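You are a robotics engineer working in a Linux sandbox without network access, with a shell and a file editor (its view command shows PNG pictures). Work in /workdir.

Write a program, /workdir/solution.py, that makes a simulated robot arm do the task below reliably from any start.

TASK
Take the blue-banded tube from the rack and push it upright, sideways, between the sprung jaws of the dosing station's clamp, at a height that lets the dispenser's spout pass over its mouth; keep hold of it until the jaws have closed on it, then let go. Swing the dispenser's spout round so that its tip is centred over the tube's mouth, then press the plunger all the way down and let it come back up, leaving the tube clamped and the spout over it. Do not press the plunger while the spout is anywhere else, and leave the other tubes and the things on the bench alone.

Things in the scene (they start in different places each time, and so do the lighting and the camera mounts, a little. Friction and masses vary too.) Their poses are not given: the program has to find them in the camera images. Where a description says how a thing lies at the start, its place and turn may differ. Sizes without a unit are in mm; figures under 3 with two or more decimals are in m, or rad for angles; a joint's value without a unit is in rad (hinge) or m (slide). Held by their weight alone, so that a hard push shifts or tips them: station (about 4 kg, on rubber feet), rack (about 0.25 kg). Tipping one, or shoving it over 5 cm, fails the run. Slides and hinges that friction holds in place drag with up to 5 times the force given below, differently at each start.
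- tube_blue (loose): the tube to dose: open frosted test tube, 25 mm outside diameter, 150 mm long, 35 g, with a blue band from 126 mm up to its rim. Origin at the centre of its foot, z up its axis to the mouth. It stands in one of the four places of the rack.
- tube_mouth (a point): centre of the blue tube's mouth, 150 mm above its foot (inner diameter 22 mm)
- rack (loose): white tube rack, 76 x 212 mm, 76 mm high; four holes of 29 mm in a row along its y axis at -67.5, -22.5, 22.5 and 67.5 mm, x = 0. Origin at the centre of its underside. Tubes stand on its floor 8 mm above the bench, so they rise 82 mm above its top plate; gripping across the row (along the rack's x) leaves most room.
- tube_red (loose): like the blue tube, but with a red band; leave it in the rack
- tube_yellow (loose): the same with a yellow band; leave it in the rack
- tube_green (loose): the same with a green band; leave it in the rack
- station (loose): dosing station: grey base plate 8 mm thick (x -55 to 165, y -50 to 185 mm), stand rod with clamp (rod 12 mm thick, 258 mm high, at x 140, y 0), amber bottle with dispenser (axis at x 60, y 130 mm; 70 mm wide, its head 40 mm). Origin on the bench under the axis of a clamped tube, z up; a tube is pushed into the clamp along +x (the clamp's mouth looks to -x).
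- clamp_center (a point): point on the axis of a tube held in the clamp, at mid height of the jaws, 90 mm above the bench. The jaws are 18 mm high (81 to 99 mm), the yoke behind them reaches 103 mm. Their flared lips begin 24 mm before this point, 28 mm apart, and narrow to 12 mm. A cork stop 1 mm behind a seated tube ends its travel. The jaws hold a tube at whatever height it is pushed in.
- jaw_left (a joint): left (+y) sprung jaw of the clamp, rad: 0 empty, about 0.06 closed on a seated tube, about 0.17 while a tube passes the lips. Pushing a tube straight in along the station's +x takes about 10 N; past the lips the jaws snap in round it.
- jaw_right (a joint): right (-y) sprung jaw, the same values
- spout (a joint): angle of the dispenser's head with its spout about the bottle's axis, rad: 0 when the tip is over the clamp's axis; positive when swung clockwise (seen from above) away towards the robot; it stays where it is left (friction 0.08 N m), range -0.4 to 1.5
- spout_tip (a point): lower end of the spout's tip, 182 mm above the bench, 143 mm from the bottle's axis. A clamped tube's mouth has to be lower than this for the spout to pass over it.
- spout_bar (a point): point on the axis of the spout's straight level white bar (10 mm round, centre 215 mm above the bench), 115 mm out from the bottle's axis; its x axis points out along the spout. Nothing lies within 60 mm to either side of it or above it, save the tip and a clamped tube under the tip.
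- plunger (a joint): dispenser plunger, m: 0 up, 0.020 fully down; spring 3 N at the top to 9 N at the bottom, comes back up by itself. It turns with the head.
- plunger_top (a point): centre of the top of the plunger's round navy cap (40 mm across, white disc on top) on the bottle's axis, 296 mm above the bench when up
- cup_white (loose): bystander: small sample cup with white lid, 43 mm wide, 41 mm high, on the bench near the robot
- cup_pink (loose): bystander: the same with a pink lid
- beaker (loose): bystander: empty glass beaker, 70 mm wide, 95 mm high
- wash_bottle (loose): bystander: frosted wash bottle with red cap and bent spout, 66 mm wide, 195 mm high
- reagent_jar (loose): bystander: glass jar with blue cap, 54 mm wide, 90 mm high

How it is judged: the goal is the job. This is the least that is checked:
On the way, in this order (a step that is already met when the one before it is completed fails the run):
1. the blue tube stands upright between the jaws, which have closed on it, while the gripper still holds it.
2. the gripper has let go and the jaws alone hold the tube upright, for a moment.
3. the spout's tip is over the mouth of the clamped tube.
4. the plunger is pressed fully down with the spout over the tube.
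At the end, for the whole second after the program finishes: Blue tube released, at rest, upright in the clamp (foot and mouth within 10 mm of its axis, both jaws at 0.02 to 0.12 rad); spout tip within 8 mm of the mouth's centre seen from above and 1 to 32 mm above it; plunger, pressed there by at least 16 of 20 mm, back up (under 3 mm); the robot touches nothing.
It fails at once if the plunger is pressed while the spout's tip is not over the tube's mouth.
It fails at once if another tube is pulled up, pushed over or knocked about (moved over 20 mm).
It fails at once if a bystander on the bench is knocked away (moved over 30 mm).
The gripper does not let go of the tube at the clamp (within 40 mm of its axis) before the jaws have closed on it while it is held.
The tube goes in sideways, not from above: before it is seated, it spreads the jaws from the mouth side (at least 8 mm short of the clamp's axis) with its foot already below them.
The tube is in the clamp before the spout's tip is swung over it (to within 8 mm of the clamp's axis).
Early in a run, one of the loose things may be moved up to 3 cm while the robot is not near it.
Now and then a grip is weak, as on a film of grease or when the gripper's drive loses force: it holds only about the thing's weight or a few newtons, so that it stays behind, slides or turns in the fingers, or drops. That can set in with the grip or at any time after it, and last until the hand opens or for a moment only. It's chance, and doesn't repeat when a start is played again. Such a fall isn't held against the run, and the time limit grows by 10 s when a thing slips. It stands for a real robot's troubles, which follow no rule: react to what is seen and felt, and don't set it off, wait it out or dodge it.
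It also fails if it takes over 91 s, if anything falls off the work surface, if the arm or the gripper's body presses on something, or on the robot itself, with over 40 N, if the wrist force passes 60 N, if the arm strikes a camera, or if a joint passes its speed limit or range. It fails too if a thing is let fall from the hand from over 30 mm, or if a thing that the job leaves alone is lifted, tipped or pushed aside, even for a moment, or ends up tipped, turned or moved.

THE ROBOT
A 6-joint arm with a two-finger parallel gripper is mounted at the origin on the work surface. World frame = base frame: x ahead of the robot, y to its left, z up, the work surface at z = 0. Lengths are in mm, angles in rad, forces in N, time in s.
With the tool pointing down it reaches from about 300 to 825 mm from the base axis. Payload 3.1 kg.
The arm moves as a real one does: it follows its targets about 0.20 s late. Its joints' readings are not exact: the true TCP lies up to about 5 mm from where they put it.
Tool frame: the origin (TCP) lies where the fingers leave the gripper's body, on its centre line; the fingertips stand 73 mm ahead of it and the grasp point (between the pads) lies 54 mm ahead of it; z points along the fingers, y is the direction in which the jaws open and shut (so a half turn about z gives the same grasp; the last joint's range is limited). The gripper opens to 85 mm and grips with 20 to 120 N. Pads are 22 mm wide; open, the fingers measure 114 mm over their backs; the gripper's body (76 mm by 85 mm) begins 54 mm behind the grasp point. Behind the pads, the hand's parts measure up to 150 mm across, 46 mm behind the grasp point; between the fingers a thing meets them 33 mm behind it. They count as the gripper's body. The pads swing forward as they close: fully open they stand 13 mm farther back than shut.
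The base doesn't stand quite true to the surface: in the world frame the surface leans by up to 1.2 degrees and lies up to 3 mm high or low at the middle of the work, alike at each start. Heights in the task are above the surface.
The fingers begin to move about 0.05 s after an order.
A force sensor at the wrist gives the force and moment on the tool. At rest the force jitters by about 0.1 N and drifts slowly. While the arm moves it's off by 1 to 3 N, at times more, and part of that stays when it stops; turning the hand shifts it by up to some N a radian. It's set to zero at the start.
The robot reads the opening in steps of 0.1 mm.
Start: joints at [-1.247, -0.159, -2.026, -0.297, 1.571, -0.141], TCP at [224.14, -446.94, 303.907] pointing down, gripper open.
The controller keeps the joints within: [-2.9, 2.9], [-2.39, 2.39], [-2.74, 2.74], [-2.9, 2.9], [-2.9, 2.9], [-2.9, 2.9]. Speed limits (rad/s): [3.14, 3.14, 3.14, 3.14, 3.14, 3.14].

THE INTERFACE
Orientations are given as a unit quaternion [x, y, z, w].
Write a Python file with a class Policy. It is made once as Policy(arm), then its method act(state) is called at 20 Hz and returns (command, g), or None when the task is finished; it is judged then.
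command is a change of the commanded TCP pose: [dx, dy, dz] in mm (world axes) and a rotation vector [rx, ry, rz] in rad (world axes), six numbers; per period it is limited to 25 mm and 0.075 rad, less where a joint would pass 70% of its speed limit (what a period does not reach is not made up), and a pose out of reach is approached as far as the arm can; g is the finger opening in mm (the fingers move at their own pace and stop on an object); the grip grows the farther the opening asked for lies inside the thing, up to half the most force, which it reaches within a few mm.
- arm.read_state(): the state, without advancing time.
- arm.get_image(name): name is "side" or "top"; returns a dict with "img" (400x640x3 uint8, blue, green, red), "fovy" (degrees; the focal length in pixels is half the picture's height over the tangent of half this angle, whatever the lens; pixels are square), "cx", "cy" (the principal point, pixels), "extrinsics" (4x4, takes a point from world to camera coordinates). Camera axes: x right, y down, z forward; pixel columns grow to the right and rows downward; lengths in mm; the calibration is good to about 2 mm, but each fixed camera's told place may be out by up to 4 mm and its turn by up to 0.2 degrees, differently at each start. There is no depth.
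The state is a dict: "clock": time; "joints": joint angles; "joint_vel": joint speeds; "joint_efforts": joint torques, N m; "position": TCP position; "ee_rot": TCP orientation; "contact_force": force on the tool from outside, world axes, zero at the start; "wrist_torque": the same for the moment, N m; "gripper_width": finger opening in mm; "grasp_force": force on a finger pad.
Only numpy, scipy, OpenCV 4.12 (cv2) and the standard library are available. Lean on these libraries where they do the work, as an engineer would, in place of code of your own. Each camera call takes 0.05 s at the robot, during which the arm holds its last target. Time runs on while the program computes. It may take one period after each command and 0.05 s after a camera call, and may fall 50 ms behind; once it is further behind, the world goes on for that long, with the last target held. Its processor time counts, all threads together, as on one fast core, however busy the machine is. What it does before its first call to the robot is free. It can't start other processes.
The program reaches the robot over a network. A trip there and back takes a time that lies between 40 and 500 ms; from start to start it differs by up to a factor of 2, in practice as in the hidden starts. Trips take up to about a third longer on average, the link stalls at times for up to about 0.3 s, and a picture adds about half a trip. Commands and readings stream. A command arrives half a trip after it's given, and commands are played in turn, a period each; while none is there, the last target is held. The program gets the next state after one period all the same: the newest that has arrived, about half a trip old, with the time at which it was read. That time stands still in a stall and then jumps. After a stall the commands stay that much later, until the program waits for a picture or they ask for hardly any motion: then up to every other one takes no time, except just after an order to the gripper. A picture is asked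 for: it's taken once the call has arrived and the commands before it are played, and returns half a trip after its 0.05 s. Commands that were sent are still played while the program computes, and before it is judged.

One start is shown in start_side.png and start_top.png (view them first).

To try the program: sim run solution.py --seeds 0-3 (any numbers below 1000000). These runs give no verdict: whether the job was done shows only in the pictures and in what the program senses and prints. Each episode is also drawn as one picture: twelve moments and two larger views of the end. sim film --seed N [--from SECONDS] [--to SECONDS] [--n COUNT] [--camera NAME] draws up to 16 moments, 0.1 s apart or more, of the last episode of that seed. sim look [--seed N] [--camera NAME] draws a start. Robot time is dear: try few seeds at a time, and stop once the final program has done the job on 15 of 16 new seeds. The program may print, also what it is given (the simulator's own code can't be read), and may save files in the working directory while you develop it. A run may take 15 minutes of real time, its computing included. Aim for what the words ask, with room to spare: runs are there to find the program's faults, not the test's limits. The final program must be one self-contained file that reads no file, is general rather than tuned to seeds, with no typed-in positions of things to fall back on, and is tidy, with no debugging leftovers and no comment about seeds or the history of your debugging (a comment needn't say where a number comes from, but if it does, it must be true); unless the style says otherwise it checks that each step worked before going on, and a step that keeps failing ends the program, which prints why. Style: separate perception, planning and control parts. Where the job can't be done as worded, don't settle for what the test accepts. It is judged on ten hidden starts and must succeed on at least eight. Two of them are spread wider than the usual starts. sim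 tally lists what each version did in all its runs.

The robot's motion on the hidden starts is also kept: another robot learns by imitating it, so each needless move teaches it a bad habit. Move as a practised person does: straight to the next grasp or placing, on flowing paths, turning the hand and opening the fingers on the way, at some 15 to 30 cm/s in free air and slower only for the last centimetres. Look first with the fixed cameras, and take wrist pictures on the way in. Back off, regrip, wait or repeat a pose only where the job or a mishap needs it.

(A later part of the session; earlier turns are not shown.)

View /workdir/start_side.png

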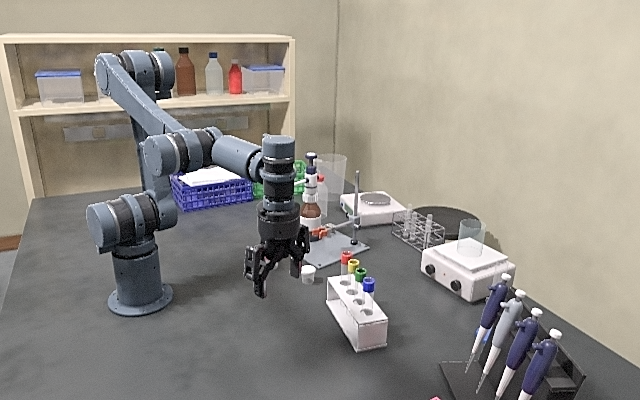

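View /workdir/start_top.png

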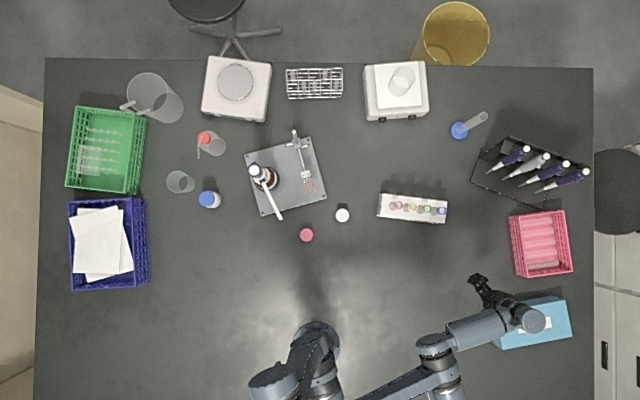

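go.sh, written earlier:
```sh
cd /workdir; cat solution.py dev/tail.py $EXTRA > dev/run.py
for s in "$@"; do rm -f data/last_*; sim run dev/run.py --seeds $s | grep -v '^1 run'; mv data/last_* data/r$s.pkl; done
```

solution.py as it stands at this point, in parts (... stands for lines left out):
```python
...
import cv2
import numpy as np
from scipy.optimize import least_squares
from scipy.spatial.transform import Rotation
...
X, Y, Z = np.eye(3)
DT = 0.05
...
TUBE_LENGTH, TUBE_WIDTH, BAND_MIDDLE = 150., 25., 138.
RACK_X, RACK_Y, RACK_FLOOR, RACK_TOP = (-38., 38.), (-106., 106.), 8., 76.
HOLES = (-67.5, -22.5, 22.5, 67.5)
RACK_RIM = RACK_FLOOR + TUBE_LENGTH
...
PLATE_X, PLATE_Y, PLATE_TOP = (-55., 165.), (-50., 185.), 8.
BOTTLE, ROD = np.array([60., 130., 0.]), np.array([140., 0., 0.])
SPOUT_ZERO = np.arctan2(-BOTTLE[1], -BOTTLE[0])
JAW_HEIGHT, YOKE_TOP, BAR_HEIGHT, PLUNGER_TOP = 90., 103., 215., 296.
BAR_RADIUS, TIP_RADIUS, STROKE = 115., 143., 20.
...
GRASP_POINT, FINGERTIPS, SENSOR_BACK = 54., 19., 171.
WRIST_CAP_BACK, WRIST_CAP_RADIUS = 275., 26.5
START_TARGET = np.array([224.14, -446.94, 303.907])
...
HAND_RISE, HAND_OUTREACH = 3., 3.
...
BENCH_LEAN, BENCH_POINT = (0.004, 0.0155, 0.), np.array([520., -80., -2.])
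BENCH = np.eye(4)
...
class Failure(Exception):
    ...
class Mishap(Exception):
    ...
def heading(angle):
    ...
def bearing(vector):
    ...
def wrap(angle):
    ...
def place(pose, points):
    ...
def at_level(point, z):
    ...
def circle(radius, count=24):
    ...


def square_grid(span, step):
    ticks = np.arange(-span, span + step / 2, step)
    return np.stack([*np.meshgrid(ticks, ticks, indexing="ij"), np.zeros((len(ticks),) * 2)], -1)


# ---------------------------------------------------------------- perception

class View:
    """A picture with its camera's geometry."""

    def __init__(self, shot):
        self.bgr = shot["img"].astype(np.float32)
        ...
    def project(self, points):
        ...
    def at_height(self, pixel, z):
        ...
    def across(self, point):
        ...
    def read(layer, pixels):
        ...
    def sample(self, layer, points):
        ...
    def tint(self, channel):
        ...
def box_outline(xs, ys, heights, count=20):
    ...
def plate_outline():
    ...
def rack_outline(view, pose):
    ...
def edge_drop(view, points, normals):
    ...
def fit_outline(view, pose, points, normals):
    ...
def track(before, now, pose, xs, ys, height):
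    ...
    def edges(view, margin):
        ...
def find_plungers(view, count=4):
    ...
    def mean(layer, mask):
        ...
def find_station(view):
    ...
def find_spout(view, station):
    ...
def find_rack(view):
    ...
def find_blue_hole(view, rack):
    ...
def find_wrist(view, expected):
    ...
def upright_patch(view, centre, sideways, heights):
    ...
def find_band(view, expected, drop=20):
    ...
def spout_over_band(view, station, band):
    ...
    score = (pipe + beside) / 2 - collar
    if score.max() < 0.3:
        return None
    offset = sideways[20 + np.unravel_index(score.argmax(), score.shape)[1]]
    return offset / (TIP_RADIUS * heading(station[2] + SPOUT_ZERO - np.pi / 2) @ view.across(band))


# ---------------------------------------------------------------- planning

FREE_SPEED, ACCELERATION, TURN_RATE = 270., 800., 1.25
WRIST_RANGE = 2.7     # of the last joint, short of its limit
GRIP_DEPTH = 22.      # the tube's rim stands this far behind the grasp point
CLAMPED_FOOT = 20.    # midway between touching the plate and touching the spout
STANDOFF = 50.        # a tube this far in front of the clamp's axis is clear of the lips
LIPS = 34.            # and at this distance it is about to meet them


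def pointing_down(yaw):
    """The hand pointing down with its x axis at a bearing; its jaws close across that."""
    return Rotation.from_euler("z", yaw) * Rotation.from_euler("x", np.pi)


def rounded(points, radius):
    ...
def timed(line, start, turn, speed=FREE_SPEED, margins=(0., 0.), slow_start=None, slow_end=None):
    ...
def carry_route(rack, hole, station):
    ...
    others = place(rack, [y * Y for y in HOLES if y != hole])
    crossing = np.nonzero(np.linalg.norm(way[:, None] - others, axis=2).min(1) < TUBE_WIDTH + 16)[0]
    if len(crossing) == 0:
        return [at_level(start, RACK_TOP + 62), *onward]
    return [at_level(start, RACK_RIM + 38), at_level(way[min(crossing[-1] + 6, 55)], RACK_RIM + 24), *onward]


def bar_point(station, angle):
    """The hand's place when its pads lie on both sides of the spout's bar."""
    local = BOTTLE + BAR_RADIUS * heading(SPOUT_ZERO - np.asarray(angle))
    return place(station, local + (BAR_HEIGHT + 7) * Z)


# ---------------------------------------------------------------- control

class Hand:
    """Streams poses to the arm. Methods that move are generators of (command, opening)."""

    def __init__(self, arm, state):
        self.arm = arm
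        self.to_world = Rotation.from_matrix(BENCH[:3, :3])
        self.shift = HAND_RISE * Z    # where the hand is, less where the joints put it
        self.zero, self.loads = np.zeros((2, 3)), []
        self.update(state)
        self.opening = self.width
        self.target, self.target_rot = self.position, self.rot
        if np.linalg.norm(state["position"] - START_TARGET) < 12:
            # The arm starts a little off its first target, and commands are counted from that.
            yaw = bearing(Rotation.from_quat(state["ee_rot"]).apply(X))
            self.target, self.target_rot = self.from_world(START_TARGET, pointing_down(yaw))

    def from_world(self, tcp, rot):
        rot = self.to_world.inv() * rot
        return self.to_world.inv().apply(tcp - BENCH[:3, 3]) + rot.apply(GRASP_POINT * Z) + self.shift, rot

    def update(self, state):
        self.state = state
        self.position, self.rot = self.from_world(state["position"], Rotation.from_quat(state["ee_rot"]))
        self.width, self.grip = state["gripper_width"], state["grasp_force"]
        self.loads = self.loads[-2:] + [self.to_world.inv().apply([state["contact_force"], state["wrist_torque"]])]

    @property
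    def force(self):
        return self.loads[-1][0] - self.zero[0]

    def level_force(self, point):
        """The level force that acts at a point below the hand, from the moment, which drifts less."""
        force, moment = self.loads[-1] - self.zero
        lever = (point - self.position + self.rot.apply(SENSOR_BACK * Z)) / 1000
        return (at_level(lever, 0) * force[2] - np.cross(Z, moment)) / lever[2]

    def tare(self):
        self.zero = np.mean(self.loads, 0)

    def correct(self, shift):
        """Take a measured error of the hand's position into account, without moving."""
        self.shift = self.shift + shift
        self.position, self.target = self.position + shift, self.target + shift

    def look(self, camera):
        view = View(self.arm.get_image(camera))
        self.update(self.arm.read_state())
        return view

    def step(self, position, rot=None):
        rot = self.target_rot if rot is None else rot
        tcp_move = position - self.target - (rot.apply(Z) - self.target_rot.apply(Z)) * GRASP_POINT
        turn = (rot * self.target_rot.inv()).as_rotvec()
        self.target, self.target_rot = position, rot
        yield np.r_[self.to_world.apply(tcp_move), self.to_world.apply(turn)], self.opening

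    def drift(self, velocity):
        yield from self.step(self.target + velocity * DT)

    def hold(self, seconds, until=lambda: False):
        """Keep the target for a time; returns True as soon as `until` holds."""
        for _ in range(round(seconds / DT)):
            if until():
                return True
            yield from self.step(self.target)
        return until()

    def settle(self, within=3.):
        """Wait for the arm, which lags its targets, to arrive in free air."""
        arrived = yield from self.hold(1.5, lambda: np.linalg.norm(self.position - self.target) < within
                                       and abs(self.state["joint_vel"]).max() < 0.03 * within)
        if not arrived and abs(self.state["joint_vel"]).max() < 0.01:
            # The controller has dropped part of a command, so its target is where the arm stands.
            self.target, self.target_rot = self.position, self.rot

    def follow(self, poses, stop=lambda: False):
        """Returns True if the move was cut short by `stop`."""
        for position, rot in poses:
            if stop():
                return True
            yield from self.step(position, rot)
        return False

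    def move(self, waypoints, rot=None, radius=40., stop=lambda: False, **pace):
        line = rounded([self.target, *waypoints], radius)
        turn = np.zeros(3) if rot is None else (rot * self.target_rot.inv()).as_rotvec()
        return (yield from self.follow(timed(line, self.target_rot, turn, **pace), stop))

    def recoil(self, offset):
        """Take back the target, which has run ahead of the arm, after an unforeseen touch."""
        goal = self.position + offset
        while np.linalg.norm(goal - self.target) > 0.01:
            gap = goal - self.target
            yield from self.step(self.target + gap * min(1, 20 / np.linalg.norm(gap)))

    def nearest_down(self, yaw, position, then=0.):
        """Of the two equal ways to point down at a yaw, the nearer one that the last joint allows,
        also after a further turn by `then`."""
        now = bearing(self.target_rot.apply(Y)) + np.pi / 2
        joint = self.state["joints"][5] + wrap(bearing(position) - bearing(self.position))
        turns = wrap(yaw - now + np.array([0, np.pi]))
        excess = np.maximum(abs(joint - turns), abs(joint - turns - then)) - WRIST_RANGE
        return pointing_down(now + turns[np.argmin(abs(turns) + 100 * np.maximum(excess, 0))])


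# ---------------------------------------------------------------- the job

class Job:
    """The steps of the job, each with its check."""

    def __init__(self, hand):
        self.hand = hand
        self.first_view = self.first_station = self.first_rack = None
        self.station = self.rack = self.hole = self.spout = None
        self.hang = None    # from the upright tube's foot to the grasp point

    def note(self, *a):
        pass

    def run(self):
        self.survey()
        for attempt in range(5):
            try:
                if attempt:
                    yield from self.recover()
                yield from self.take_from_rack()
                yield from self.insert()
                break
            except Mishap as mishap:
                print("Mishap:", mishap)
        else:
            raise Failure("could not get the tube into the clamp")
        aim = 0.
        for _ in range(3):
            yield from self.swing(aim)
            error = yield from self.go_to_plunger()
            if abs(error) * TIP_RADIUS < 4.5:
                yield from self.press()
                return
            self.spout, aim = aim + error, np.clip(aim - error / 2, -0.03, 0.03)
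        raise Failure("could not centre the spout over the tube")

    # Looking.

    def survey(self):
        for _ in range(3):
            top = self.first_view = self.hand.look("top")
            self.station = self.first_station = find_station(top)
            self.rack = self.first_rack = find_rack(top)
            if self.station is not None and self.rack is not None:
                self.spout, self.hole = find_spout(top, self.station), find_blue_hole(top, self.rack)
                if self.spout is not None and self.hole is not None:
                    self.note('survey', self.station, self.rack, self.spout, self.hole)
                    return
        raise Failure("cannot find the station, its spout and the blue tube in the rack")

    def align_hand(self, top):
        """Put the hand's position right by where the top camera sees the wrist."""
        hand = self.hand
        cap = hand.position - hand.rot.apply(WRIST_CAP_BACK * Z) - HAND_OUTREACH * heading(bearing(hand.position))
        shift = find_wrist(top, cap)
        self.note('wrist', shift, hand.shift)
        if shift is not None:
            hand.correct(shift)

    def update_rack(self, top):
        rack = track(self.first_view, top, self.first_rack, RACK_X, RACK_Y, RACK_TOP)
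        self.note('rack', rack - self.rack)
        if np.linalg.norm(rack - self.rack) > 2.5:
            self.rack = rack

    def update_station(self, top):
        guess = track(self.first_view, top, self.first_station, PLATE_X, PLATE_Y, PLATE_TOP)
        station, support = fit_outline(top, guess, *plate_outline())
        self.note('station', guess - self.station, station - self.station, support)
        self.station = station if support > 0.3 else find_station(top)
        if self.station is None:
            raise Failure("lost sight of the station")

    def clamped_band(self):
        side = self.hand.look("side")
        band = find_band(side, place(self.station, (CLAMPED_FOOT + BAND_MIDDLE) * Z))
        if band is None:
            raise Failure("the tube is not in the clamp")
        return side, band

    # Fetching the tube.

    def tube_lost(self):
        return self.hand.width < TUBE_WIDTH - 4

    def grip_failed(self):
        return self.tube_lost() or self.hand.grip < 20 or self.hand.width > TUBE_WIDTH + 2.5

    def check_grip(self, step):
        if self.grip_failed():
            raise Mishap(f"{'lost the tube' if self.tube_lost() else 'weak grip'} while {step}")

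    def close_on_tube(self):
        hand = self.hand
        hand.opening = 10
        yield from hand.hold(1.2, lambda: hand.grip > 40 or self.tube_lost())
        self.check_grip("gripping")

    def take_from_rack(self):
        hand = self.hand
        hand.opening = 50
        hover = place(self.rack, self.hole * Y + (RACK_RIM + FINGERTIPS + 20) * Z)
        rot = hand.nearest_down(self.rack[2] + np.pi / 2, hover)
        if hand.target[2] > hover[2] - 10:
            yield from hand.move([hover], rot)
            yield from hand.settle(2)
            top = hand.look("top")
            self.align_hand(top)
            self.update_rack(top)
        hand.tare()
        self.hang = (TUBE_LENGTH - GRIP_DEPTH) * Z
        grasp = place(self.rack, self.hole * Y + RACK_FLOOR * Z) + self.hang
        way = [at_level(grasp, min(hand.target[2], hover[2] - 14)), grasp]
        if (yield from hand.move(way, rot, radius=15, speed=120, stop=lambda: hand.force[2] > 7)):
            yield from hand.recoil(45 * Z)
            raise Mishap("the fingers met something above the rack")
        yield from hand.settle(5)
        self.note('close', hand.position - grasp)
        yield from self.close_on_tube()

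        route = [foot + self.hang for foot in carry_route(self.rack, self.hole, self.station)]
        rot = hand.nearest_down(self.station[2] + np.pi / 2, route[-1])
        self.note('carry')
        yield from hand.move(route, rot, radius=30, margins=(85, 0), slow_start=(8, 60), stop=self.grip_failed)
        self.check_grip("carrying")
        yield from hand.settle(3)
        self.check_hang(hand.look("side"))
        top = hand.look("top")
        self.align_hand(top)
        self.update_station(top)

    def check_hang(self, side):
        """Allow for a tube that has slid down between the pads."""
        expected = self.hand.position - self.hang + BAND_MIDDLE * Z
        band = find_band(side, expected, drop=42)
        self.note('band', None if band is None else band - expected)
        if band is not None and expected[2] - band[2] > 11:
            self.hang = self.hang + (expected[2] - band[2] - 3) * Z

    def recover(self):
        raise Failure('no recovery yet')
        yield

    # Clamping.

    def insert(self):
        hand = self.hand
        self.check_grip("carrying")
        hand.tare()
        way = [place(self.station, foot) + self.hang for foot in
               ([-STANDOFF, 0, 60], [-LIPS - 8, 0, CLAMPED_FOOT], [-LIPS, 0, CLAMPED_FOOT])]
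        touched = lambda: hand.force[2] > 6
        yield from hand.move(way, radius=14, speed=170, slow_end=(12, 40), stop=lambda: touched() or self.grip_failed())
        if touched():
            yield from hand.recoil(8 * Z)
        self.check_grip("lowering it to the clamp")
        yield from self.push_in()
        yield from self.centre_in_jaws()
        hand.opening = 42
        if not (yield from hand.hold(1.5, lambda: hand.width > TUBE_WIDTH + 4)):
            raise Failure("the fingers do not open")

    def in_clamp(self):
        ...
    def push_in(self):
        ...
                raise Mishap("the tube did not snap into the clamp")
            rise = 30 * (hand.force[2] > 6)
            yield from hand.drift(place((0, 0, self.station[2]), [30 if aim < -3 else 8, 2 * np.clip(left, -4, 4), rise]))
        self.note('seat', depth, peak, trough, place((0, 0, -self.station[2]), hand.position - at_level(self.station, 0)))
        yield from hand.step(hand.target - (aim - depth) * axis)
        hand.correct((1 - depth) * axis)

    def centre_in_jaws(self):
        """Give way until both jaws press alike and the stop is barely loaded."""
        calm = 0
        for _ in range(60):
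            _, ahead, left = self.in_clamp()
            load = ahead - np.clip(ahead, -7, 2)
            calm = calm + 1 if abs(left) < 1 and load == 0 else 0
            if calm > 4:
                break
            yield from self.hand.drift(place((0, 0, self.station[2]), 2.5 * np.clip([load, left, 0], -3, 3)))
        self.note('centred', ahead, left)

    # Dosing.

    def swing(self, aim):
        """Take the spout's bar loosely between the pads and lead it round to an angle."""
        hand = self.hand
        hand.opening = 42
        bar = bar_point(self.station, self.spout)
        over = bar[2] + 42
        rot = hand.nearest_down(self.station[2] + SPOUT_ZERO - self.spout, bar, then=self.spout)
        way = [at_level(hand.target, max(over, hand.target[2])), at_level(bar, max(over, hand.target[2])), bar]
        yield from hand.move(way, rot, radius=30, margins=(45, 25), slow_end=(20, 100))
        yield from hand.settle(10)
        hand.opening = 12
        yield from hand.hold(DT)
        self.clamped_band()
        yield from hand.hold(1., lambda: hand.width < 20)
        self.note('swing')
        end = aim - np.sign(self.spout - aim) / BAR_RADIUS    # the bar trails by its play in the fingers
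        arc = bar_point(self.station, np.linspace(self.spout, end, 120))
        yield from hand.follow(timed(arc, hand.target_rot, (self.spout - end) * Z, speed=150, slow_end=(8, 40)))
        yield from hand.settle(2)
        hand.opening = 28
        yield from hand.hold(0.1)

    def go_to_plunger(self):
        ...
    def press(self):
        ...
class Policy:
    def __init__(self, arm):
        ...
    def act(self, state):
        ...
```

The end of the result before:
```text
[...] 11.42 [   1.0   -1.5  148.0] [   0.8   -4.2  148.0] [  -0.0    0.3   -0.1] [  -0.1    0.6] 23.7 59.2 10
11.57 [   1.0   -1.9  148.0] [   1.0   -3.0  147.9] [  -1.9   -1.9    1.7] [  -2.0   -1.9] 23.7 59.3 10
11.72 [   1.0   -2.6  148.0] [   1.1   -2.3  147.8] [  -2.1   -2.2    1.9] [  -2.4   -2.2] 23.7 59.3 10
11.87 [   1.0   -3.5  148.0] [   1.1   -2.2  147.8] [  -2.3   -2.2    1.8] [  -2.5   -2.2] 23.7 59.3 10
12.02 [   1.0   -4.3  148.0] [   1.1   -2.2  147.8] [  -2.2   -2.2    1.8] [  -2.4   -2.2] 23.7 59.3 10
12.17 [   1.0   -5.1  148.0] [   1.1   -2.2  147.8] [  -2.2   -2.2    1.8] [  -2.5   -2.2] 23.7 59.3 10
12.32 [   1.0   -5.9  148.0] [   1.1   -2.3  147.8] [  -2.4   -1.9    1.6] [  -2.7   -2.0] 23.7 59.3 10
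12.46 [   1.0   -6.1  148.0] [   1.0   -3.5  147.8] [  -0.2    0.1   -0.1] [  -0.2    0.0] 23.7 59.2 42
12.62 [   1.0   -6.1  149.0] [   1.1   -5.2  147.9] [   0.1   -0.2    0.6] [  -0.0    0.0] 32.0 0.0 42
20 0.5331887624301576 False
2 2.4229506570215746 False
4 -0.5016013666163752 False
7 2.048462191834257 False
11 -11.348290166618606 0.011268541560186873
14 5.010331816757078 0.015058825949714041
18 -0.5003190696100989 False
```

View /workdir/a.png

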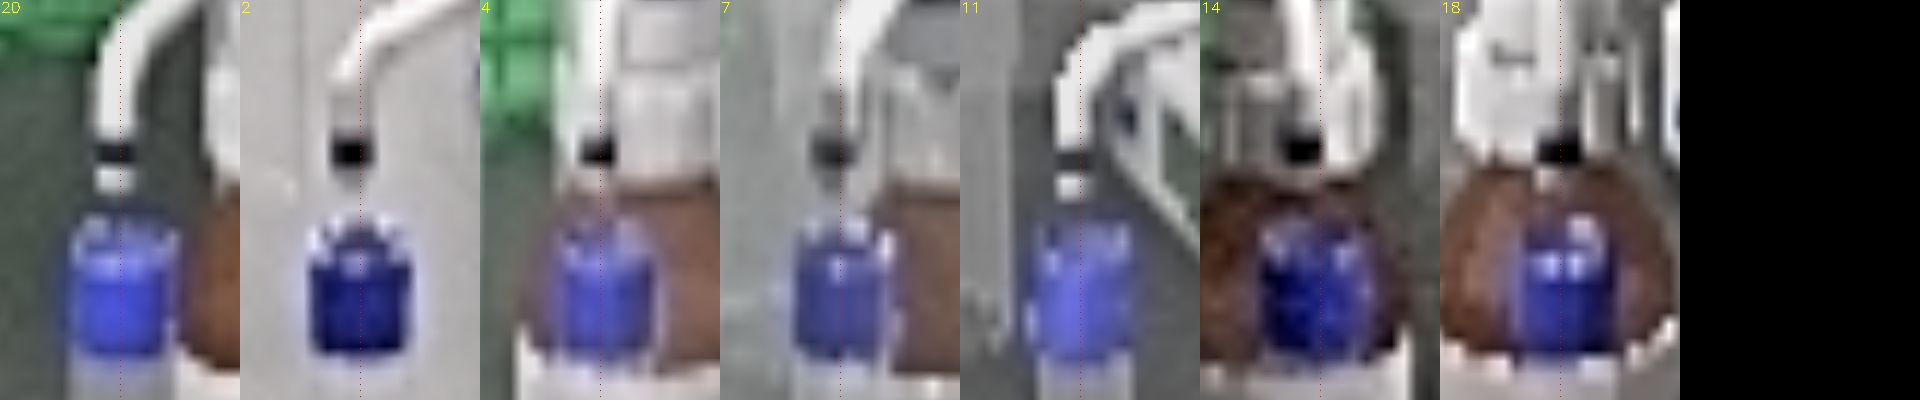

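```bash
cd /workdir; python3 - <<'E'
s=open('solution.py').read()
def sub(a,b,new):
    global s
    i=s.index(a);j=s.index(b,i) if b else len(s);s=s[:i]+new+s[j:]
def rep(a,b):
    global s
    assert s.count(a)==1,a
    s=s.replace(a,b)
rep('''# ---------------------------------------------------------------- planning
''','''def find_fallen_tube(before, now, station):
    """The mouth of the blue tube lying on the bench or the plate and the way it points; or None."""
    blue = now.tint(0)
    new = (blue > 35) & (cv2.dilate(before.tint(0), np.ones((7, 7))) < 25)
    _, _, stats, centres = cv2.connectedComponentsWithStats(new.astype(np.uint8))
    ways = heading(np.radians(np.arange(0, 360, 1.)))[:, None]
    matches = []
    for area, pixel in zip(stats[1:, cv2.CC_STAT_AREA], centres[1:]):
        body = now.at_height(pixel, TUBE_WIDTH / 2) - np.linspace(22, 125, 20)[:, None] * ways
        level = [now.sample(now.grey, body + k * np.cross(Z, ways)) for k in (-16, -8, 8, 16)]
        score = (np.clip(level[1] - level[0], -20, 20) + np.clip(level[2] - level[3], -20, 20)).mean(1)
        if 15 < area < 120 and score.max() > 8:
            peak = np.maximum(score - 0.8 * score.max(), 0) * (ways[:, 0] @ ways[score.argmax(), 0] > 0.98)
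            matches.append((score.max(), bearing(peak @ ways[:, 0]), *pixel))
    if not matches:
        return None
    _, way, *pixel = max(matches)
    spots = now.at_height(pixel, TUBE_WIDTH / 2) - np.outer([0, 63], heading(way))
    x, y, _ = place((0, 0, -station[2]), spots - at_level(station, 0)).T
    on_plate = (PLATE_X[0] < x) & (x < PLATE_X[1]) & (PLATE_Y[0] < y) & (y < PLATE_Y[1])
    band = now.at_height(pixel, TUBE_WIDTH / 2 + PLATE_TOP * on_plate.any())
    return band + (TUBE_LENGTH - BAND_MIDDLE) * heading(way), way


def clutter(view, points):
    """How many edges show among each set of points on the bench; about zero where it is bare."""
    slope = np.hypot(*np.gradient(cv2.GaussianBlur(view.grey, (0, 0), 1)))
    return np.clip(view.sample(slope, points) - 2.5, 0, 6).mean(-1)


# ---------------------------------------------------------------- planning
''')
rep('''LIPS = 34.            # and at this distance it is about to meet them
''','''LIPS = 34.            # and at this distance it is about to meet them
LYING_RISE = 11.      # the grasp point stands this far above the axis of a lying tube
''')
rep('''def bar_point(''','''def clearance(points, rack, station):
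    """Level distance of each set of points from the tall parts of the rack and the station."""
    posts = [(place(rack, y * Y), 42.) for y in np.linspace(-75, 75, 7)]
    posts += [(place(station, x * X), 16.) for x in np.linspace(-12, ROD[0], 9)]
    posts += [(place(station, BOTTLE), 38.)]
    return np.min([np.linalg.norm((points - post)[..., :2], axis=-1).min(-1) - radius for post, radius in posts], 0)


def lying_grasp(mouth, way, rack, station):
    """How far from its mouth a lying tube leaves the hand most room, or None if it leaves none."""
    depths = np.arange(20., 125, 5)
    hand = np.vstack([circle(42), [[x, y, 0] for x in (-18, 18) for y in (-68, -50, 50, 68)]])
    room = clearance(np.stack([place((*mouth[:2], way), hand - d * X) for d in depths]), rack, station)
    return depths[np.argmax(np.minimum(room, 30) - depths / 100)] if room.max() > -4 else None


def bare_spot(views, near, rack, station):
    """A pose (x, y, way) for the mouth of a tube laid down across the arm, with room to lean over it."""
    spots = np.array([[*(r * heading(a))[:2], a + np.pi / 2]
                      for r in np.arange(340, 561, 20) for a in np.radians(np.arange(-70, 50, 3))])
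    area = np.array([[x, y, 0] for x in np.arange(-160, 100, 8.) for y in np.arange(-72, 73, 8.)])
    points = np.stack([place(spot, area) for spot in spots])
    wrists = np.stack([place(spot, circle(50, 8) + 140 * X) for spot in spots])
    room = np.minimum(clearance(points, rack, station), clearance(wrists, rack, station))
    cost = 3000 * np.min([clutter(view, points) for view in views], 0) + 20 * np.maximum(20 - room, 0)
    return spots[np.argmin(cost + np.linalg.norm(spots[:, :2] - near[:2], axis=1))]


def bar_point(''')
sub('    def move(self','    def recoil','''    def move(self, waypoints, turn=np.zeros(3), radius=40., stop=lambda: False, **pace):
        line = rounded([self.target, *waypoints], radius)
        return (yield from self.follow(timed(line, self.target_rot, turn, **pace), stop))

''')
sub('    def nearest_down','# ------------','''    def turn_down(self, yaw, position, then=0.):
        """The turn that points the hand down at a yaw or its opposite: the least one that the last
        joint allows at a position, also after a further turn by `then`."""
        now = bearing(self.target_rot.apply(Y)) + np.pi / 2
        joint = self.state["joints"][5] + wrap(bearing(position) - bearing(self.position))
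        turns = wrap(yaw - now) + np.pi * np.arange(-2, 3)
        excess = np.maximum(abs(joint - turns), abs(joint - turns - then)) - WRIST_RANGE
        turn = turns[np.argmin(abs(turns) + 100 * np.maximum(excess, 0))]
        short = pointing_down(now + turn) * self.target_rot.inv()
        return short.as_rotvec() if abs(turn) < 2.8 else turn * Z


''')
rep('''self.zero, self.loads = np.zeros((2, 3)), []''','''self.zero, self.loads, self.grips = np.zeros((2, 3)), [], []''')
rep('''        self.loads = self.loads[-2:]''','''        self.grips = self.grips[-7:] + [self.grip]
        self.loads = self.loads[-2:]''')
rep('''        self.hang = None    # from the upright tube's foot to the grasp point
''','''        self.lookout = at_level(hand.position, 300.)    # here the arm leaves the top camera's view free
        self.hang = None       # from the upright tube's foot to the grasp point
        self.taken_at = None   # where the joints put the hand when it took the tube from the rack
''')
sub('        for attempt in range(5):','            except Mishap','''        for attempt in range(5):
            try:
                yield from self.recover(attempt) if attempt else self.take_from_rack()
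                yield from self.insert()
                break
''')
sub('    def close_on_tube','    def check_hang','''    def close_on_tube(self):
        hand = self.hand
        hand.opening = 10
        yield from hand.hold(0.9, lambda: hand.grip > 40 or self.tube_lost())
        self.check_grip("gripping")

    def let_go(self, opening=42):
        hand = self.hand
        hand.opening = opening
        if not (yield from hand.hold(1.5, lambda: hand.width > TUBE_WIDTH + 4)):
            raise Failure("the fingers do not open")

    def take_from_rack(self):
        hand = self.hand
        hand.opening = 50
        hover = place(self.rack, self.hole * Y + HOVER * Z)
        yield from hand.move([hover], hand.turn_down(self.rack[2] + np.pi / 2, hover))
        yield from hand.settle(2)
        top = hand.look("top")
        self.align_hand(top)
        self.update_rack(top)
        hand.tare()
        grasp = place(self.rack, self.hole * Y + (RACK_RIM - GRIP_DEPTH) * Z)
        if (yield from hand.move([at_level(grasp, HOVER - 14), grasp], radius=15, speed=120,
                                 stop=lambda: hand.force[2] > 7)):
            yield from hand.recoil(20 * Z)
            raise Mishap("the fingers met something above the rack")
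        yield from hand.settle(5)
        self.note('close', hand.position - grasp)
        self.taken_at = grasp - hand.shift
        yield from self.carry()

    def carry(self):
        """Grip the tube, lift it out of the rack and bring it above the front of the clamp."""
        hand = self.hand
        self.hang = (TUBE_LENGTH - GRIP_DEPTH) * Z
        yield from self.close_on_tube()

        def trouble():
            in_hole = hand.position[2] - self.hang[2] < RACK_TOP - 30
            return self.tube_lost() or (self.grip_failed() and (in_hole or max(hand.grips) < 20))

        route = [foot + self.hang for foot in carry_route(self.rack, self.hole, self.station)]
        self.note('carry')
        if (yield from hand.move(route, hand.turn_down(self.station[2] + np.pi / 2, route[-1]), radius=30,
                                 margins=(85, 0), slow_start=(8, 60), stop=trouble)):
            self.check_grip("carrying")
        yield from hand.settle(3)
        self.check_hang(hand.look("side"))
        top = hand.look("top")
        self.align_hand(top)
        self.update_station(top)

''')
sub('    def recover','    # Clamping','''    # Recovering.

    def recover(self, attempt):
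        """Get a good grip on the tube, wherever it is, and bring it above the front of the clamp."""
        hand = self.hand
        if hand.opening < TUBE_WIDTH and not self.tube_lost():
            if self.taken_at is None:
                raise Failure("cannot get a good grip on the fallen tube")
            yield from self.put_back()
            return (yield from self.carry())
        hand.opening, self.taken_at = 50, None
        hole = place(self.rack, self.hole * Y)
        if attempt < 3 and np.linalg.norm((hand.position - hole)[:2]) < 15:
            yield from hand.move([at_level(hand.target, max(hand.target[2], HOVER + 5))])
            yield from hand.settle(5)
            if find_band(hand.look("side"), hole + (RACK_FLOOR + BAND_MIDDLE) * Z, drop=12) is not None:
                return (yield from self.take_from_rack())
        turn = hand.turn_down(bearing(self.lookout), self.lookout)
        yield from hand.move([at_level(hand.target, max(hand.target[2], self.lookout[2])), self.lookout], turn,
                             margins=(max(0, 220 - hand.target[2]), 0))
        yield from hand.settle(5)
        last = None
        for _ in range(15):
            top = hand.look("top")
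            self.update_rack(top)
            self.update_station(top)
            fallen, hole = find_fallen_tube(self.first_view, top, self.station), find_blue_hole(top, self.rack)
            self.note('search', fallen, hole)
            if fallen is None and hole == self.hole:
                return (yield from self.take_from_rack())
            if fallen is not None and last is not None and np.linalg.norm(fallen[0] - last[0]) < 2:
                return (yield from self.take_from_bench(top, *fallen))
            last = fallen
            yield from hand.hold(0.4)
        raise Failure("cannot find the dropped tube at rest")

    def put_back(self):
        """Stand a badly held tube in its hole again and open the fingers round it."""
        hand = self.hand
        grasp = self.taken_at + hand.shift
        if np.linalg.norm((hand.target - grasp)[:2]) > 1:
            high = RACK_RIM + 30 + self.hang[2]
            way = [at_level(hand.target, high), at_level(grasp, high), at_level(grasp, RACK_TOP + 30 + self.hang[2])]
            yield from hand.move(way, hand.turn_down(self.rack[2] + np.pi / 2, grasp), radius=25, speed=200)
            yield from hand.settle(2)
            hand.tare()
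        blocked = lambda: hand.force[2] > 5
        yield from hand.move([grasp], speed=70, slow_end=(15, 35), stop=lambda: blocked() or self.tube_lost())
        yield from hand.hold(1., lambda: blocked() or abs(hand.position[2] - grasp[2]) < 3)
        self.note('put back', hand.position - grasp, hand.force)
        if self.tube_lost():
            raise Mishap("lost the tube while putting it back")
        if hand.position[2] > grasp[2] + 50:
            yield from hand.recoil(25 * Z)
            raise Mishap("the tube missed its hole")
        if blocked():
            yield from hand.recoil(np.zeros(3))
        yield from self.let_go(50)
        yield from hand.move([grasp], speed=100)
        yield from hand.hold(1., lambda: hand.width > 47 and np.linalg.norm(hand.position - grasp) < 4)

    def lower_until_touch(self, goal):
        """Go down to a point, slowly at the end, or until something is felt."""
        hand = self.hand
        hand.tare()
        touched = lambda: hand.force[2] > 5
        yield from hand.move([goal], speed=150, slow_end=(25, 35), stop=touched)
        yield from hand.hold(1., lambda: touched() or hand.position[2] - goal[2] < 1.5)
        self.note('lowered', hand.position - goal, hand.force)
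        if touched():
            yield from hand.recoil(0.5 * Z)

    def take_from_bench(self, top, mouth, way):
        """Lay a fallen tube down on a bare spot, take it there with the hand leaning, and stand it up."""
        hand = self.hand
        depth = lying_grasp(mouth, way, self.rack, self.station)
        if depth is None:
            raise Failure("the fallen tube lies too close to the rack or the station")
        grasp = mouth - depth * heading(way) + LYING_RISE * Z
        hand.opening = 44
        across_arm = wrap(bearing(grasp) + np.pi / 2 - way)
        yield from hand.move([at_level(grasp, self.lookout[2]), at_level(grasp, 110)],
                             hand.turn_down(way, grasp, then=across_arm), margins=(0, 150))
        yield from hand.settle(2)
        views = top, hand.look("top")
        self.align_hand(views[1])
        yield from hand.move([at_level(grasp, 100)])
        yield from self.lower_until_touch(grasp)
        yield from self.close_on_lying_tube(grasp)

        spot = bare_spot(views, grasp, self.rack, self.station)
        self.note('spot', spot, depth)
        laid = place(spot, [-depth, 0, TUBE_WIDTH / 2 + LYING_RISE])
        high = RACK_RIM + 50
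        yield from hand.move([at_level(grasp, high), at_level(laid, high), at_level(laid, 80)],
                             (across_arm + wrap(spot[2] - way - across_arm)) * Z, margins=(high - 20, high - 100),
                             radius=30, slow_start=(10, 60), stop=self.tube_lost)
        self.check_grip("moving it to a bare spot")
        yield from hand.settle(4)
        yield from self.lower_until_touch(laid - 3 * Z)
        yield from self.let_go(36)

        # Leaning 45 degrees towards the mouth now, the hand leans 45 degrees the other way once the tube stands.
        pitch = heading(spot[2] + np.pi / 2)
        grasp = place(spot, [-GRIP_DEPTH, 0, max(hand.target[2], laid[2] - 1)])
        yield from hand.move([hand.target + 5 * Z, grasp + 5 * Z, grasp], np.pi / 4 * pitch, radius=5, speed=100)
        yield from hand.settle(1.5)
        yield from self.close_on_lying_tube(grasp)
        self.hang = place((0, 0, self.station[2]), [0, -LYING_RISE, TUBE_LENGTH - GRIP_DEPTH])
        high += self.hang[2]
        yield from hand.move([at_level(grasp, high)], -np.pi / 2 * pitch, margins=(50, 0), slow_start=(10, 60),
                             stop=self.tube_lost)
        goal = place(self.station, [-STANDOFF, 0, YOKE_TOP + 22]) + self.hang
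        yield from hand.move([at_level(goal, high), goal], wrap(self.station[2] + np.pi / 2 - spot[2]) * Z,
                             margins=(0, 50), stop=self.tube_lost)
        yield from hand.settle(2)

    def close_on_lying_tube(self, grasp):
        if self.hand.target[2] > grasp[2] + 8:
            raise Mishap("the fingers met something above the fallen tube")
        try:
            yield from self.close_on_tube()
        except Mishap:
            yield from self.let_go()
            raise

''')
rep('''        hand.opening = 42
        if not (yield from hand.hold(1.5, lambda: hand.width > TUBE_WIDTH + 4)):
            raise Failure("the fingers do not open")

    def in_clamp''','''        yield from self.let_go()

    def in_clamp''')
sub('    def centre_in_jaws','    # Dosing','''    def centre_in_jaws(self):
        """Give way until both jaws press alike and the stop is only lightly loaded."""
        hand = self.hand
        rest, calm, first = hand.target, 0, self.in_clamp()[2]
        for _ in range(60):
            _, ahead, left = self.in_clamp()
            load = np.clip([ahead - np.clip(ahead, -8, 2), left, 0], -3, 3)
            # The arm's joints stick and then overshoot a little, so a force that has changed sides will do.
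            calm = calm + 1 if load[0] == 0 and abs(left) < (1 if left * first > 0 else 2) else 0
            if calm > 4:
                self.note('centred', ahead, left)
                return
            give = place((0, 0, self.station[2]), load)
            rest = rest + 1.5 * give * DT
            yield from hand.step(rest + 0.8 * give)
        if abs(left) > 3:
            raise Failure("the tube does not settle between the jaws")

''')
rep('''rot = hand.nearest_down(self.station[2] + SPOUT_ZERO - self.spout, bar, then=self.spout)''','''turn = hand.turn_down(self.station[2] + SPOUT_ZERO - self.spout, bar, then=self.spout)''')
rep('''hand.move(way, rot, radius=30, margins=(45, 25)''','''hand.move(way, turn, radius=30, margins=(45, 25)''')
rep("end = aim - np.sign(self.spout - aim) / BAR_RADIUS","end = aim - 1.8 * np.sign(self.spout - aim) / BAR_RADIUS")
rep('''CLAMPED_FOOT = 20. ''','''HOVER = RACK_RIM + FINGERTIPS + 20    # height of the hand for its look at the rack
CLAMPED_FOOT = 20. ''')
open('solution.py','w').write(s)
E
cat > dev/drop.py <<'E'

# test only: let the tube fall once, partway through the carry
_Q = Policy
class Policy(_Q):
    t0 = None
    def act(self, state):
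        o = super().act(state)
        c = [t for t, a in _L['notes'] if a[0] == 'carry']
        if o is not None and c:
            if 0 < state['clock'] - c[0] - DROP_AT < 0.25 and len(c) == 1 and MODE == 'drop': return o[0], 34
            if state['clock'] - c[0] > DROP_AT and MODE == 'weak' and self.t0 is None:
                if o[1] > 30: self.t0 = 1
                else: return o[0], 24.6
        return o
E
python3 - <<'E'
import sys,pickle; sys.path.insert(0,'/workdir')
from solution import *
L=pickle.load(open('/workdir/data/r8.pkl','rb'));print(L['notes'][-1])
E
echo "DROP_AT=1.9;MODE='drop'" > dev/cfg.py; EXTRA="dev/cfg.py dev/drop.py" bash dev/go.sh 4
```

```text
(3.9583, ('carry',))
seed 4: ran (41.21 s, 0.26 s of it while the program computed)
  peaks (forces smoothed over 0.04 s; joint_speed as a share of its limit): {'wrist_N': 26.99, 'joint_speed': 0.44}
  printed:
    0.12 survey [495.85 105.1   -0.04] [ 614.74 -339.24    0.06] 0.9012119557461535 -22.5
    2.67 wrist [-2.5  0.5  0. ] [0. 0. 3.]
    2.67 rack [0. 0. 0.]
    3.58 close [-0.04  0.13  4.34]
    3.92 carry
    Mishap: lost the tube while carrying
    9.50 rack [-4.11  1.77  0.  ]
    9.50 station [19.64 -8.85  0.  ] [17.92 -8.72  0.  ] 0.8125
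    9.50 search (array([570.95,  40.62,  12.5 ]), np.float64(1.3481854043733876)) None
    10.03 rack [0. 0. 0.]
    10.03 station [ 1.71 -0.13 -0.  ] [-0.12 -0.13 -0.  ] 0.8125
    10.03 search (array([570.76,  40.77,  12.5 ]), np.float64(1.349640604276011)) None
    14.06 wrist [ 1.5 -1.   0. ] [-2.5  0.5  3. ]
    15.82 lowered [-0.07  0.01  1.18] [-0.31 -0.03 -0.26]
    16.12 spot [ 471.28 -219.76    1.13] 40.0
    20.75 lowered [ 0.61 -0.36  3.36] [-0.65  0.69  7.2 ]
    28.47 push
    30.07 seat -0.5185696550865599 6.573488282596798 -2.6068057698058062 [ -0.52 -10.71 148.08]
    30.32 centred -3.7864040384036466 -0.16747531025558038
    33.40 swing
    37.09 tip -1.5047972471671387 [-2.44  1.02 -5.25]
    39.84 press -0.57366876160944 -20.192831351903976
seed 4 drawn, picture: /workdir/pics/film_30_4.png
```

```bash
cd /workdir; sim film --seed 4 --from 5.5 --to 32 --n 16 --camera side; sim tally | tail -3; cp $(ls -t pics/* | head -1) b.png; python3 -c "
import pickle,cv2
L=pickle.load(open('data/r4.pkl','rb'))
import numpy as np
cv2.imwrite('a.png',np.hstack([cv2.resize(L['pics'][i]['shot']['img'][90:330,200:480],None,fx=3,fy=3,interpolation=cv2.INTER_CUBIC) for i in (3,4)]))"
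```

View /workdir/b.png

View /workdir/a.png

```text
picture: /workdir/pics/part_0_4.png
version 6, dev/run.py: 8 runs, on seeds 2,4,7-8,11,14,18,20; peak wrist force 23 N, highest fall 0 mm, largest shift of a thing to be left alone 5 mm
version 7, dev/run.py: 1 runs, on seeds 4; peak wrist force 27 N, highest fall 124 mm, largest shift of a thing to be left alone 5 mm
The program as it stands hasn't run.
```

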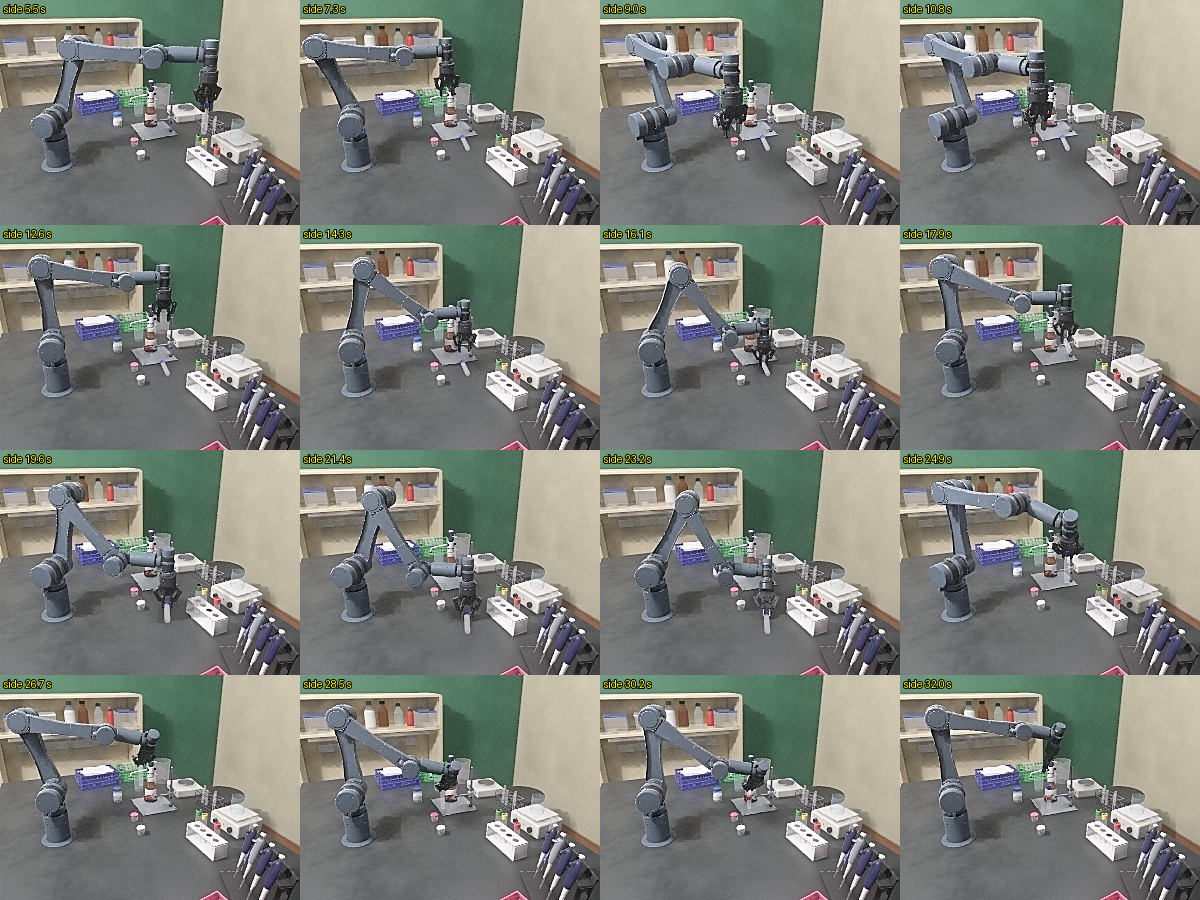

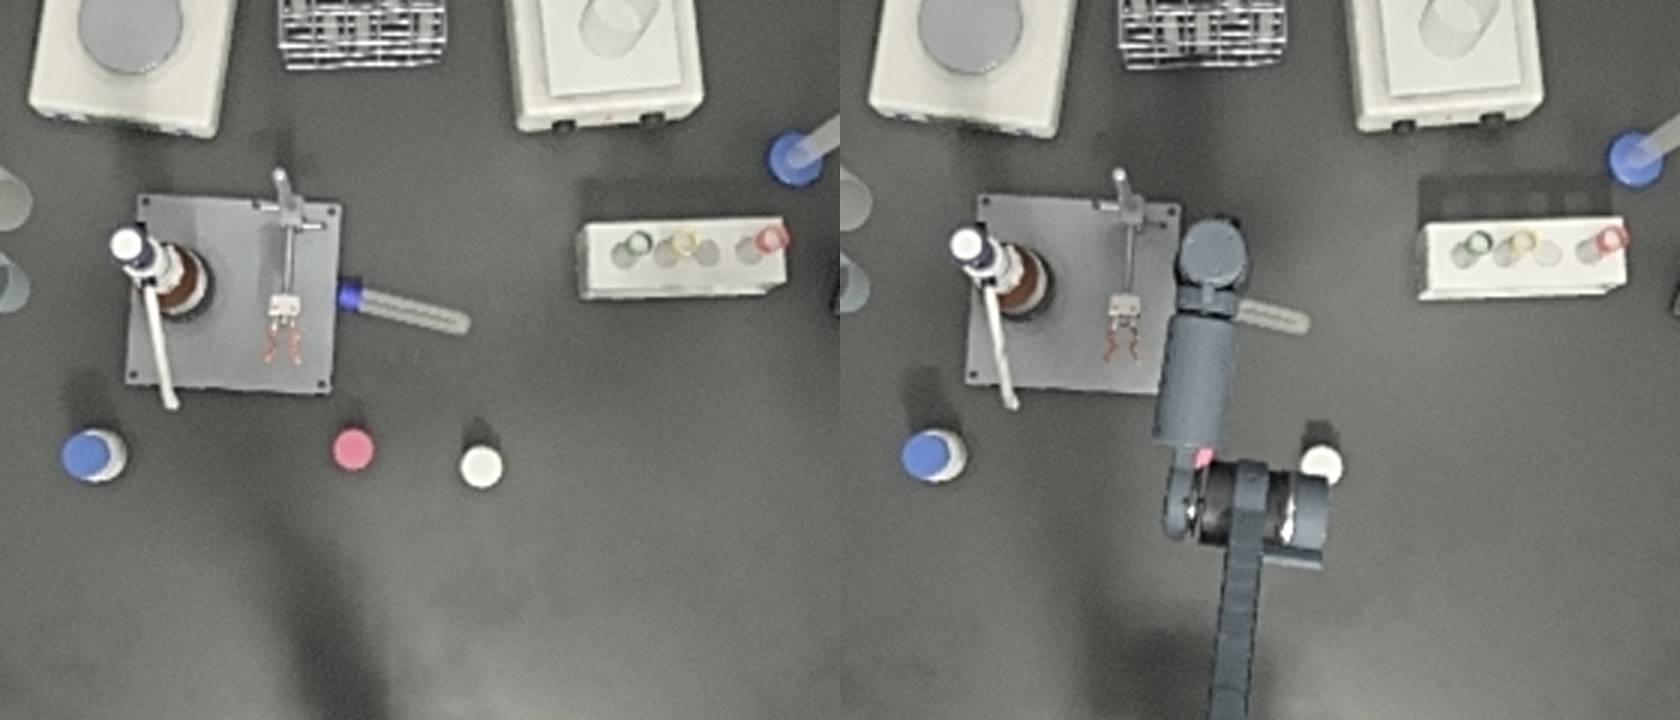

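```bash
cd /workdir; cat > dev/t8.py <<'E'
import sys,pickle; sys.path.insert(0,'.')
from solution import *
np.set_printoptions(linewidth=220,formatter={'float':'{:5.1f}'.format})
for s in sys.argv[1:]:
    L=pickle.load(open(f'data/r{s}.pkl','rb'));tc=[t for t,a in L['notes'] if a[0]=='carry'][0]
    G=[l for l in L['log'] if tc-.1<=l['st']['clock']<tc+1.3 and l['pos'][2]<215];p0=G[0]['pos'];az=bearing(p0)
    D=np.array([place((0,0,-az),l['pos']-p0) for l in G]);F=np.array([place((0,0,-az),np.cross(Z,l['tq'])/.24) for l in G])
    T=[p for p in L['pics'] if p['cam']=='top'];f=View(T[0]['shot']);r0=find_rack(f)
    v=View(T[2]['shot']);r1,sup=fit_outline(v,r0,*rack_outline(v,r0))
    print(s,'rack moved (rad,tan)',place((0,0,-az),at_level(r1-r0,0))[:2],'deg %.1f'%np.degrees(r1[2]-r0[2]),sup)
    for n,v in (('z',D[:,2]),('rad',D[:,0]),('tan',D[:,1]),('Fr',F[:,0]),('Ft',F[:,1])): print('  %3s'%n,v[4:])
E
python3 dev/t8.py 20 2 4 7 11 14 18
```

```text
20 rack moved (rad,tan) [ -3.8   0.1] deg 0.4 0.9625
    z [ -0.1  -0.1  -0.1  -0.1  -0.1  -0.1  -0.1   0.3   4.0  11.4  21.9  28.3  42.7  54.8  67.5]
  rad [  0.0   0.1   0.1   0.1   0.1  -0.3  -1.4  -3.2  -3.8  -3.1  -2.3  -2.1  -1.7  -1.3  -1.0]
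  tan [ -0.0  -0.0  -0.0  -0.0  -0.0   0.0   0.2   0.3   0.4   0.2   0.0  -0.0  -0.2  -0.3  -0.5]
   Fr [ -0.3  -0.1  -0.1  -0.1  -0.1   1.3   1.5   0.5   0.2  -0.0   0.1   0.0  -0.0  -0.0   0.0]
   Ft [ -0.0   0.0  -0.0   0.0  -0.0   0.0  -0.2   0.0   0.1  -0.0  -0.0   0.0  -0.0   0.0   0.0]
2 rack moved (rad,tan) [ -2.4   0.0] deg -0.6 0.9875
    z [  0.2   0.2   0.2   0.2   0.2   0.3   1.7   6.6  14.4  18.2  32.1  41.2  53.1  65.6  74.1]
  rad [  0.1   0.1   0.1   0.1  -0.7  -2.4  -3.8  -3.6  -3.1  -3.0  -2.6  -2.2  -1.7  -1.3  -1.1]
  tan [ -0.2  -0.2  -0.2  -0.1  -0.1   0.2   0.3   0.3   0.1   0.1  -0.0  -0.1  -0.3  -0.4  -0.5]
   Fr [  0.1   0.1   0.1   0.8   1.2   1.7   0.4   0.0   0.0   0.0   0.0   0.0   0.1   0.0   0.0]
   Ft [  0.1   0.0   0.0   0.0  -0.1  -0.2  -0.1   0.0  -0.0   0.1   0.0  -0.0   0.0   0.0  -0.0]
4 rack moved (rad,tan) [ -3.8   0.1] deg -0.8 0.8875
    z [ -0.1  -0.1  -0.1  -0.0  -0.0  -0.0  -0.0  -0.1  -0.1  -0.1   0.5   4.8  11.6  23.4  33.9  45.2  57.3  70.1]
  rad [  0.1   0.1   0.1   0.1   0.1   0.1   0.1   0.1  -0.5  -1.8  -3.4  -3.8  -3.2  -2.1  -1.7  -1.5  -1.2  -0.9]
  tan [ -0.0  -0.0  -0.0  -0.0  -0.0  -0.0  -0.0   0.0   0.1   0.2   0.3   0.4   0.2   0.1   0.0  -0.1  -0.2  -0.3]
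   Fr [ -0.2  -0.2  -0.2  -0.1  -0.1  -0.1  -0.1   0.7   1.6   1.6   0.4   0.2   0.0   0.1   0.1   0.0   0.0   0.1]
   Ft [ -0.1  -0.1  -0.1  -0.0  -0.1  -0.1  -0.0   0.0  -0.0  -0.3   0.0   0.0  -0.0  -0.0   0.0   0.0   0.0   0.0]
7 rack moved (rad,tan) [ -1.9   0.1] deg 1.0 0.95
    z [  0.1   0.1   0.1   0.1   0.1   0.2   1.3   5.2  14.5  23.6  33.6  45.0  57.2  69.8]
  rad [  0.1   0.1   0.1   0.1  -0.4  -2.0  -3.6  -3.7  -2.8  -2.3  -2.0  -1.7  -1.3  -0.9]
  tan [ -0.1  -0.1  -0.1  -0.1  -0.0   0.1   0.3   0.2   0.1   0.0  -0.0  -0.1  -0.2  -0.2]
   Fr [ -0.1  -0.0   0.0   0.3   1.6   1.1   0.4   0.1   0.0   0.1  -0.0   0.0   0.0   0.0]
   Ft [ -0.0   0.0   0.0   0.0  -0.0  -0.3  -0.2  -0.1   0.0  -0.0  -0.0   0.0  -0.1  -0.0]
11 rack moved (rad,tan) [ -3.0  -1.2] deg 0.9 1.0
    z [  0.1   0.1   0.1   0.1   0.0   0.0   0.3   3.3   8.7  15.3  23.3  33.1  44.3  56.3  68.9]
  rad [  0.1   0.1   0.1   0.1   0.0  -1.3  -3.1  -3.5  -3.0  -2.8  -2.6  -2.2  -1.7  -1.2  -0.8]
  tan [ -0.0  -0.0  -0.0  -0.0   0.0   0.1   0.4   0.4   0.3   0.3   0.2   0.1  -0.0  -0.1  -0.2]
   Fr [ -0.1  -0.0   0.1   0.1   0.9   1.5   0.6  -0.0   0.0  -0.0   0.0   0.1   0.0   0.0  -0.0]
   Ft [ -0.0  -0.1  -0.0  -0.1  -0.0  -0.2  -0.0  -0.1   0.0  -0.1  -0.0   0.0  -0.0   0.0  -0.0]
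14 rack moved (rad,tan) [ -3.9   0.1] deg 0.6 0.8
    z [ -0.0  -0.0  -0.0  -0.0  -0.0  -0.1  -0.0   1.5   7.2  16.0  24.1  34.4  47.8  60.2  70.9]
  rad [  0.1   0.1   0.1   0.1   0.1  -0.4  -2.2  -3.7  -3.6  -2.7  -2.2  -1.9  -1.6  -1.2  -0.9]
  tan [ -0.0  -0.0  -0.0  -0.0  -0.0   0.1   0.2   0.4   0.4   0.3   0.2   0.2   0.1   0.0  -0.0]
   Fr [ -0.3  -0.4  -0.4  -0.3   0.6   1.6   1.1   0.4  -0.0   0.1   0.1  -0.0   0.0   0.0   0.0]
   Ft [ -0.1  -0.1  -0.0  -0.1   0.1  -0.0  -0.2   0.0   0.0  -0.0  -0.0  -0.1  -0.1  -0.0  -0.0]
18 rack moved (rad,tan) [ -2.4  -0.1] deg 0.6 0.8875
    z [ -0.0  -0.0   0.0  -0.0  -0.0  -0.0   0.0   0.9   5.5  13.1  21.7  31.3  42.2  54.1  66.7]
  rad [  0.1   0.1   0.1   0.1   0.1  -0.4  -2.1  -3.7  -3.8  -3.0  -2.4  -2.2  -1.9  -1.5  -1.2]
  tan [ -0.1  -0.1  -0.1  -0.1  -0.1  -0.1   0.0   0.2   0.2   0.0  -0.1  -0.2  -0.3  -0.5  -0.6]
   Fr [  0.2  -0.0  -0.0   0.0   0.7   1.6   1.8   0.5  -0.0   0.1   0.1   0.1   0.0   0.1  -0.0]
   Ft [  0.1   0.1   0.1   0.0   0.0  -0.0  -0.0   0.0   0.1  -0.0   0.1  -0.0   0.0   0.0   0.0]
```

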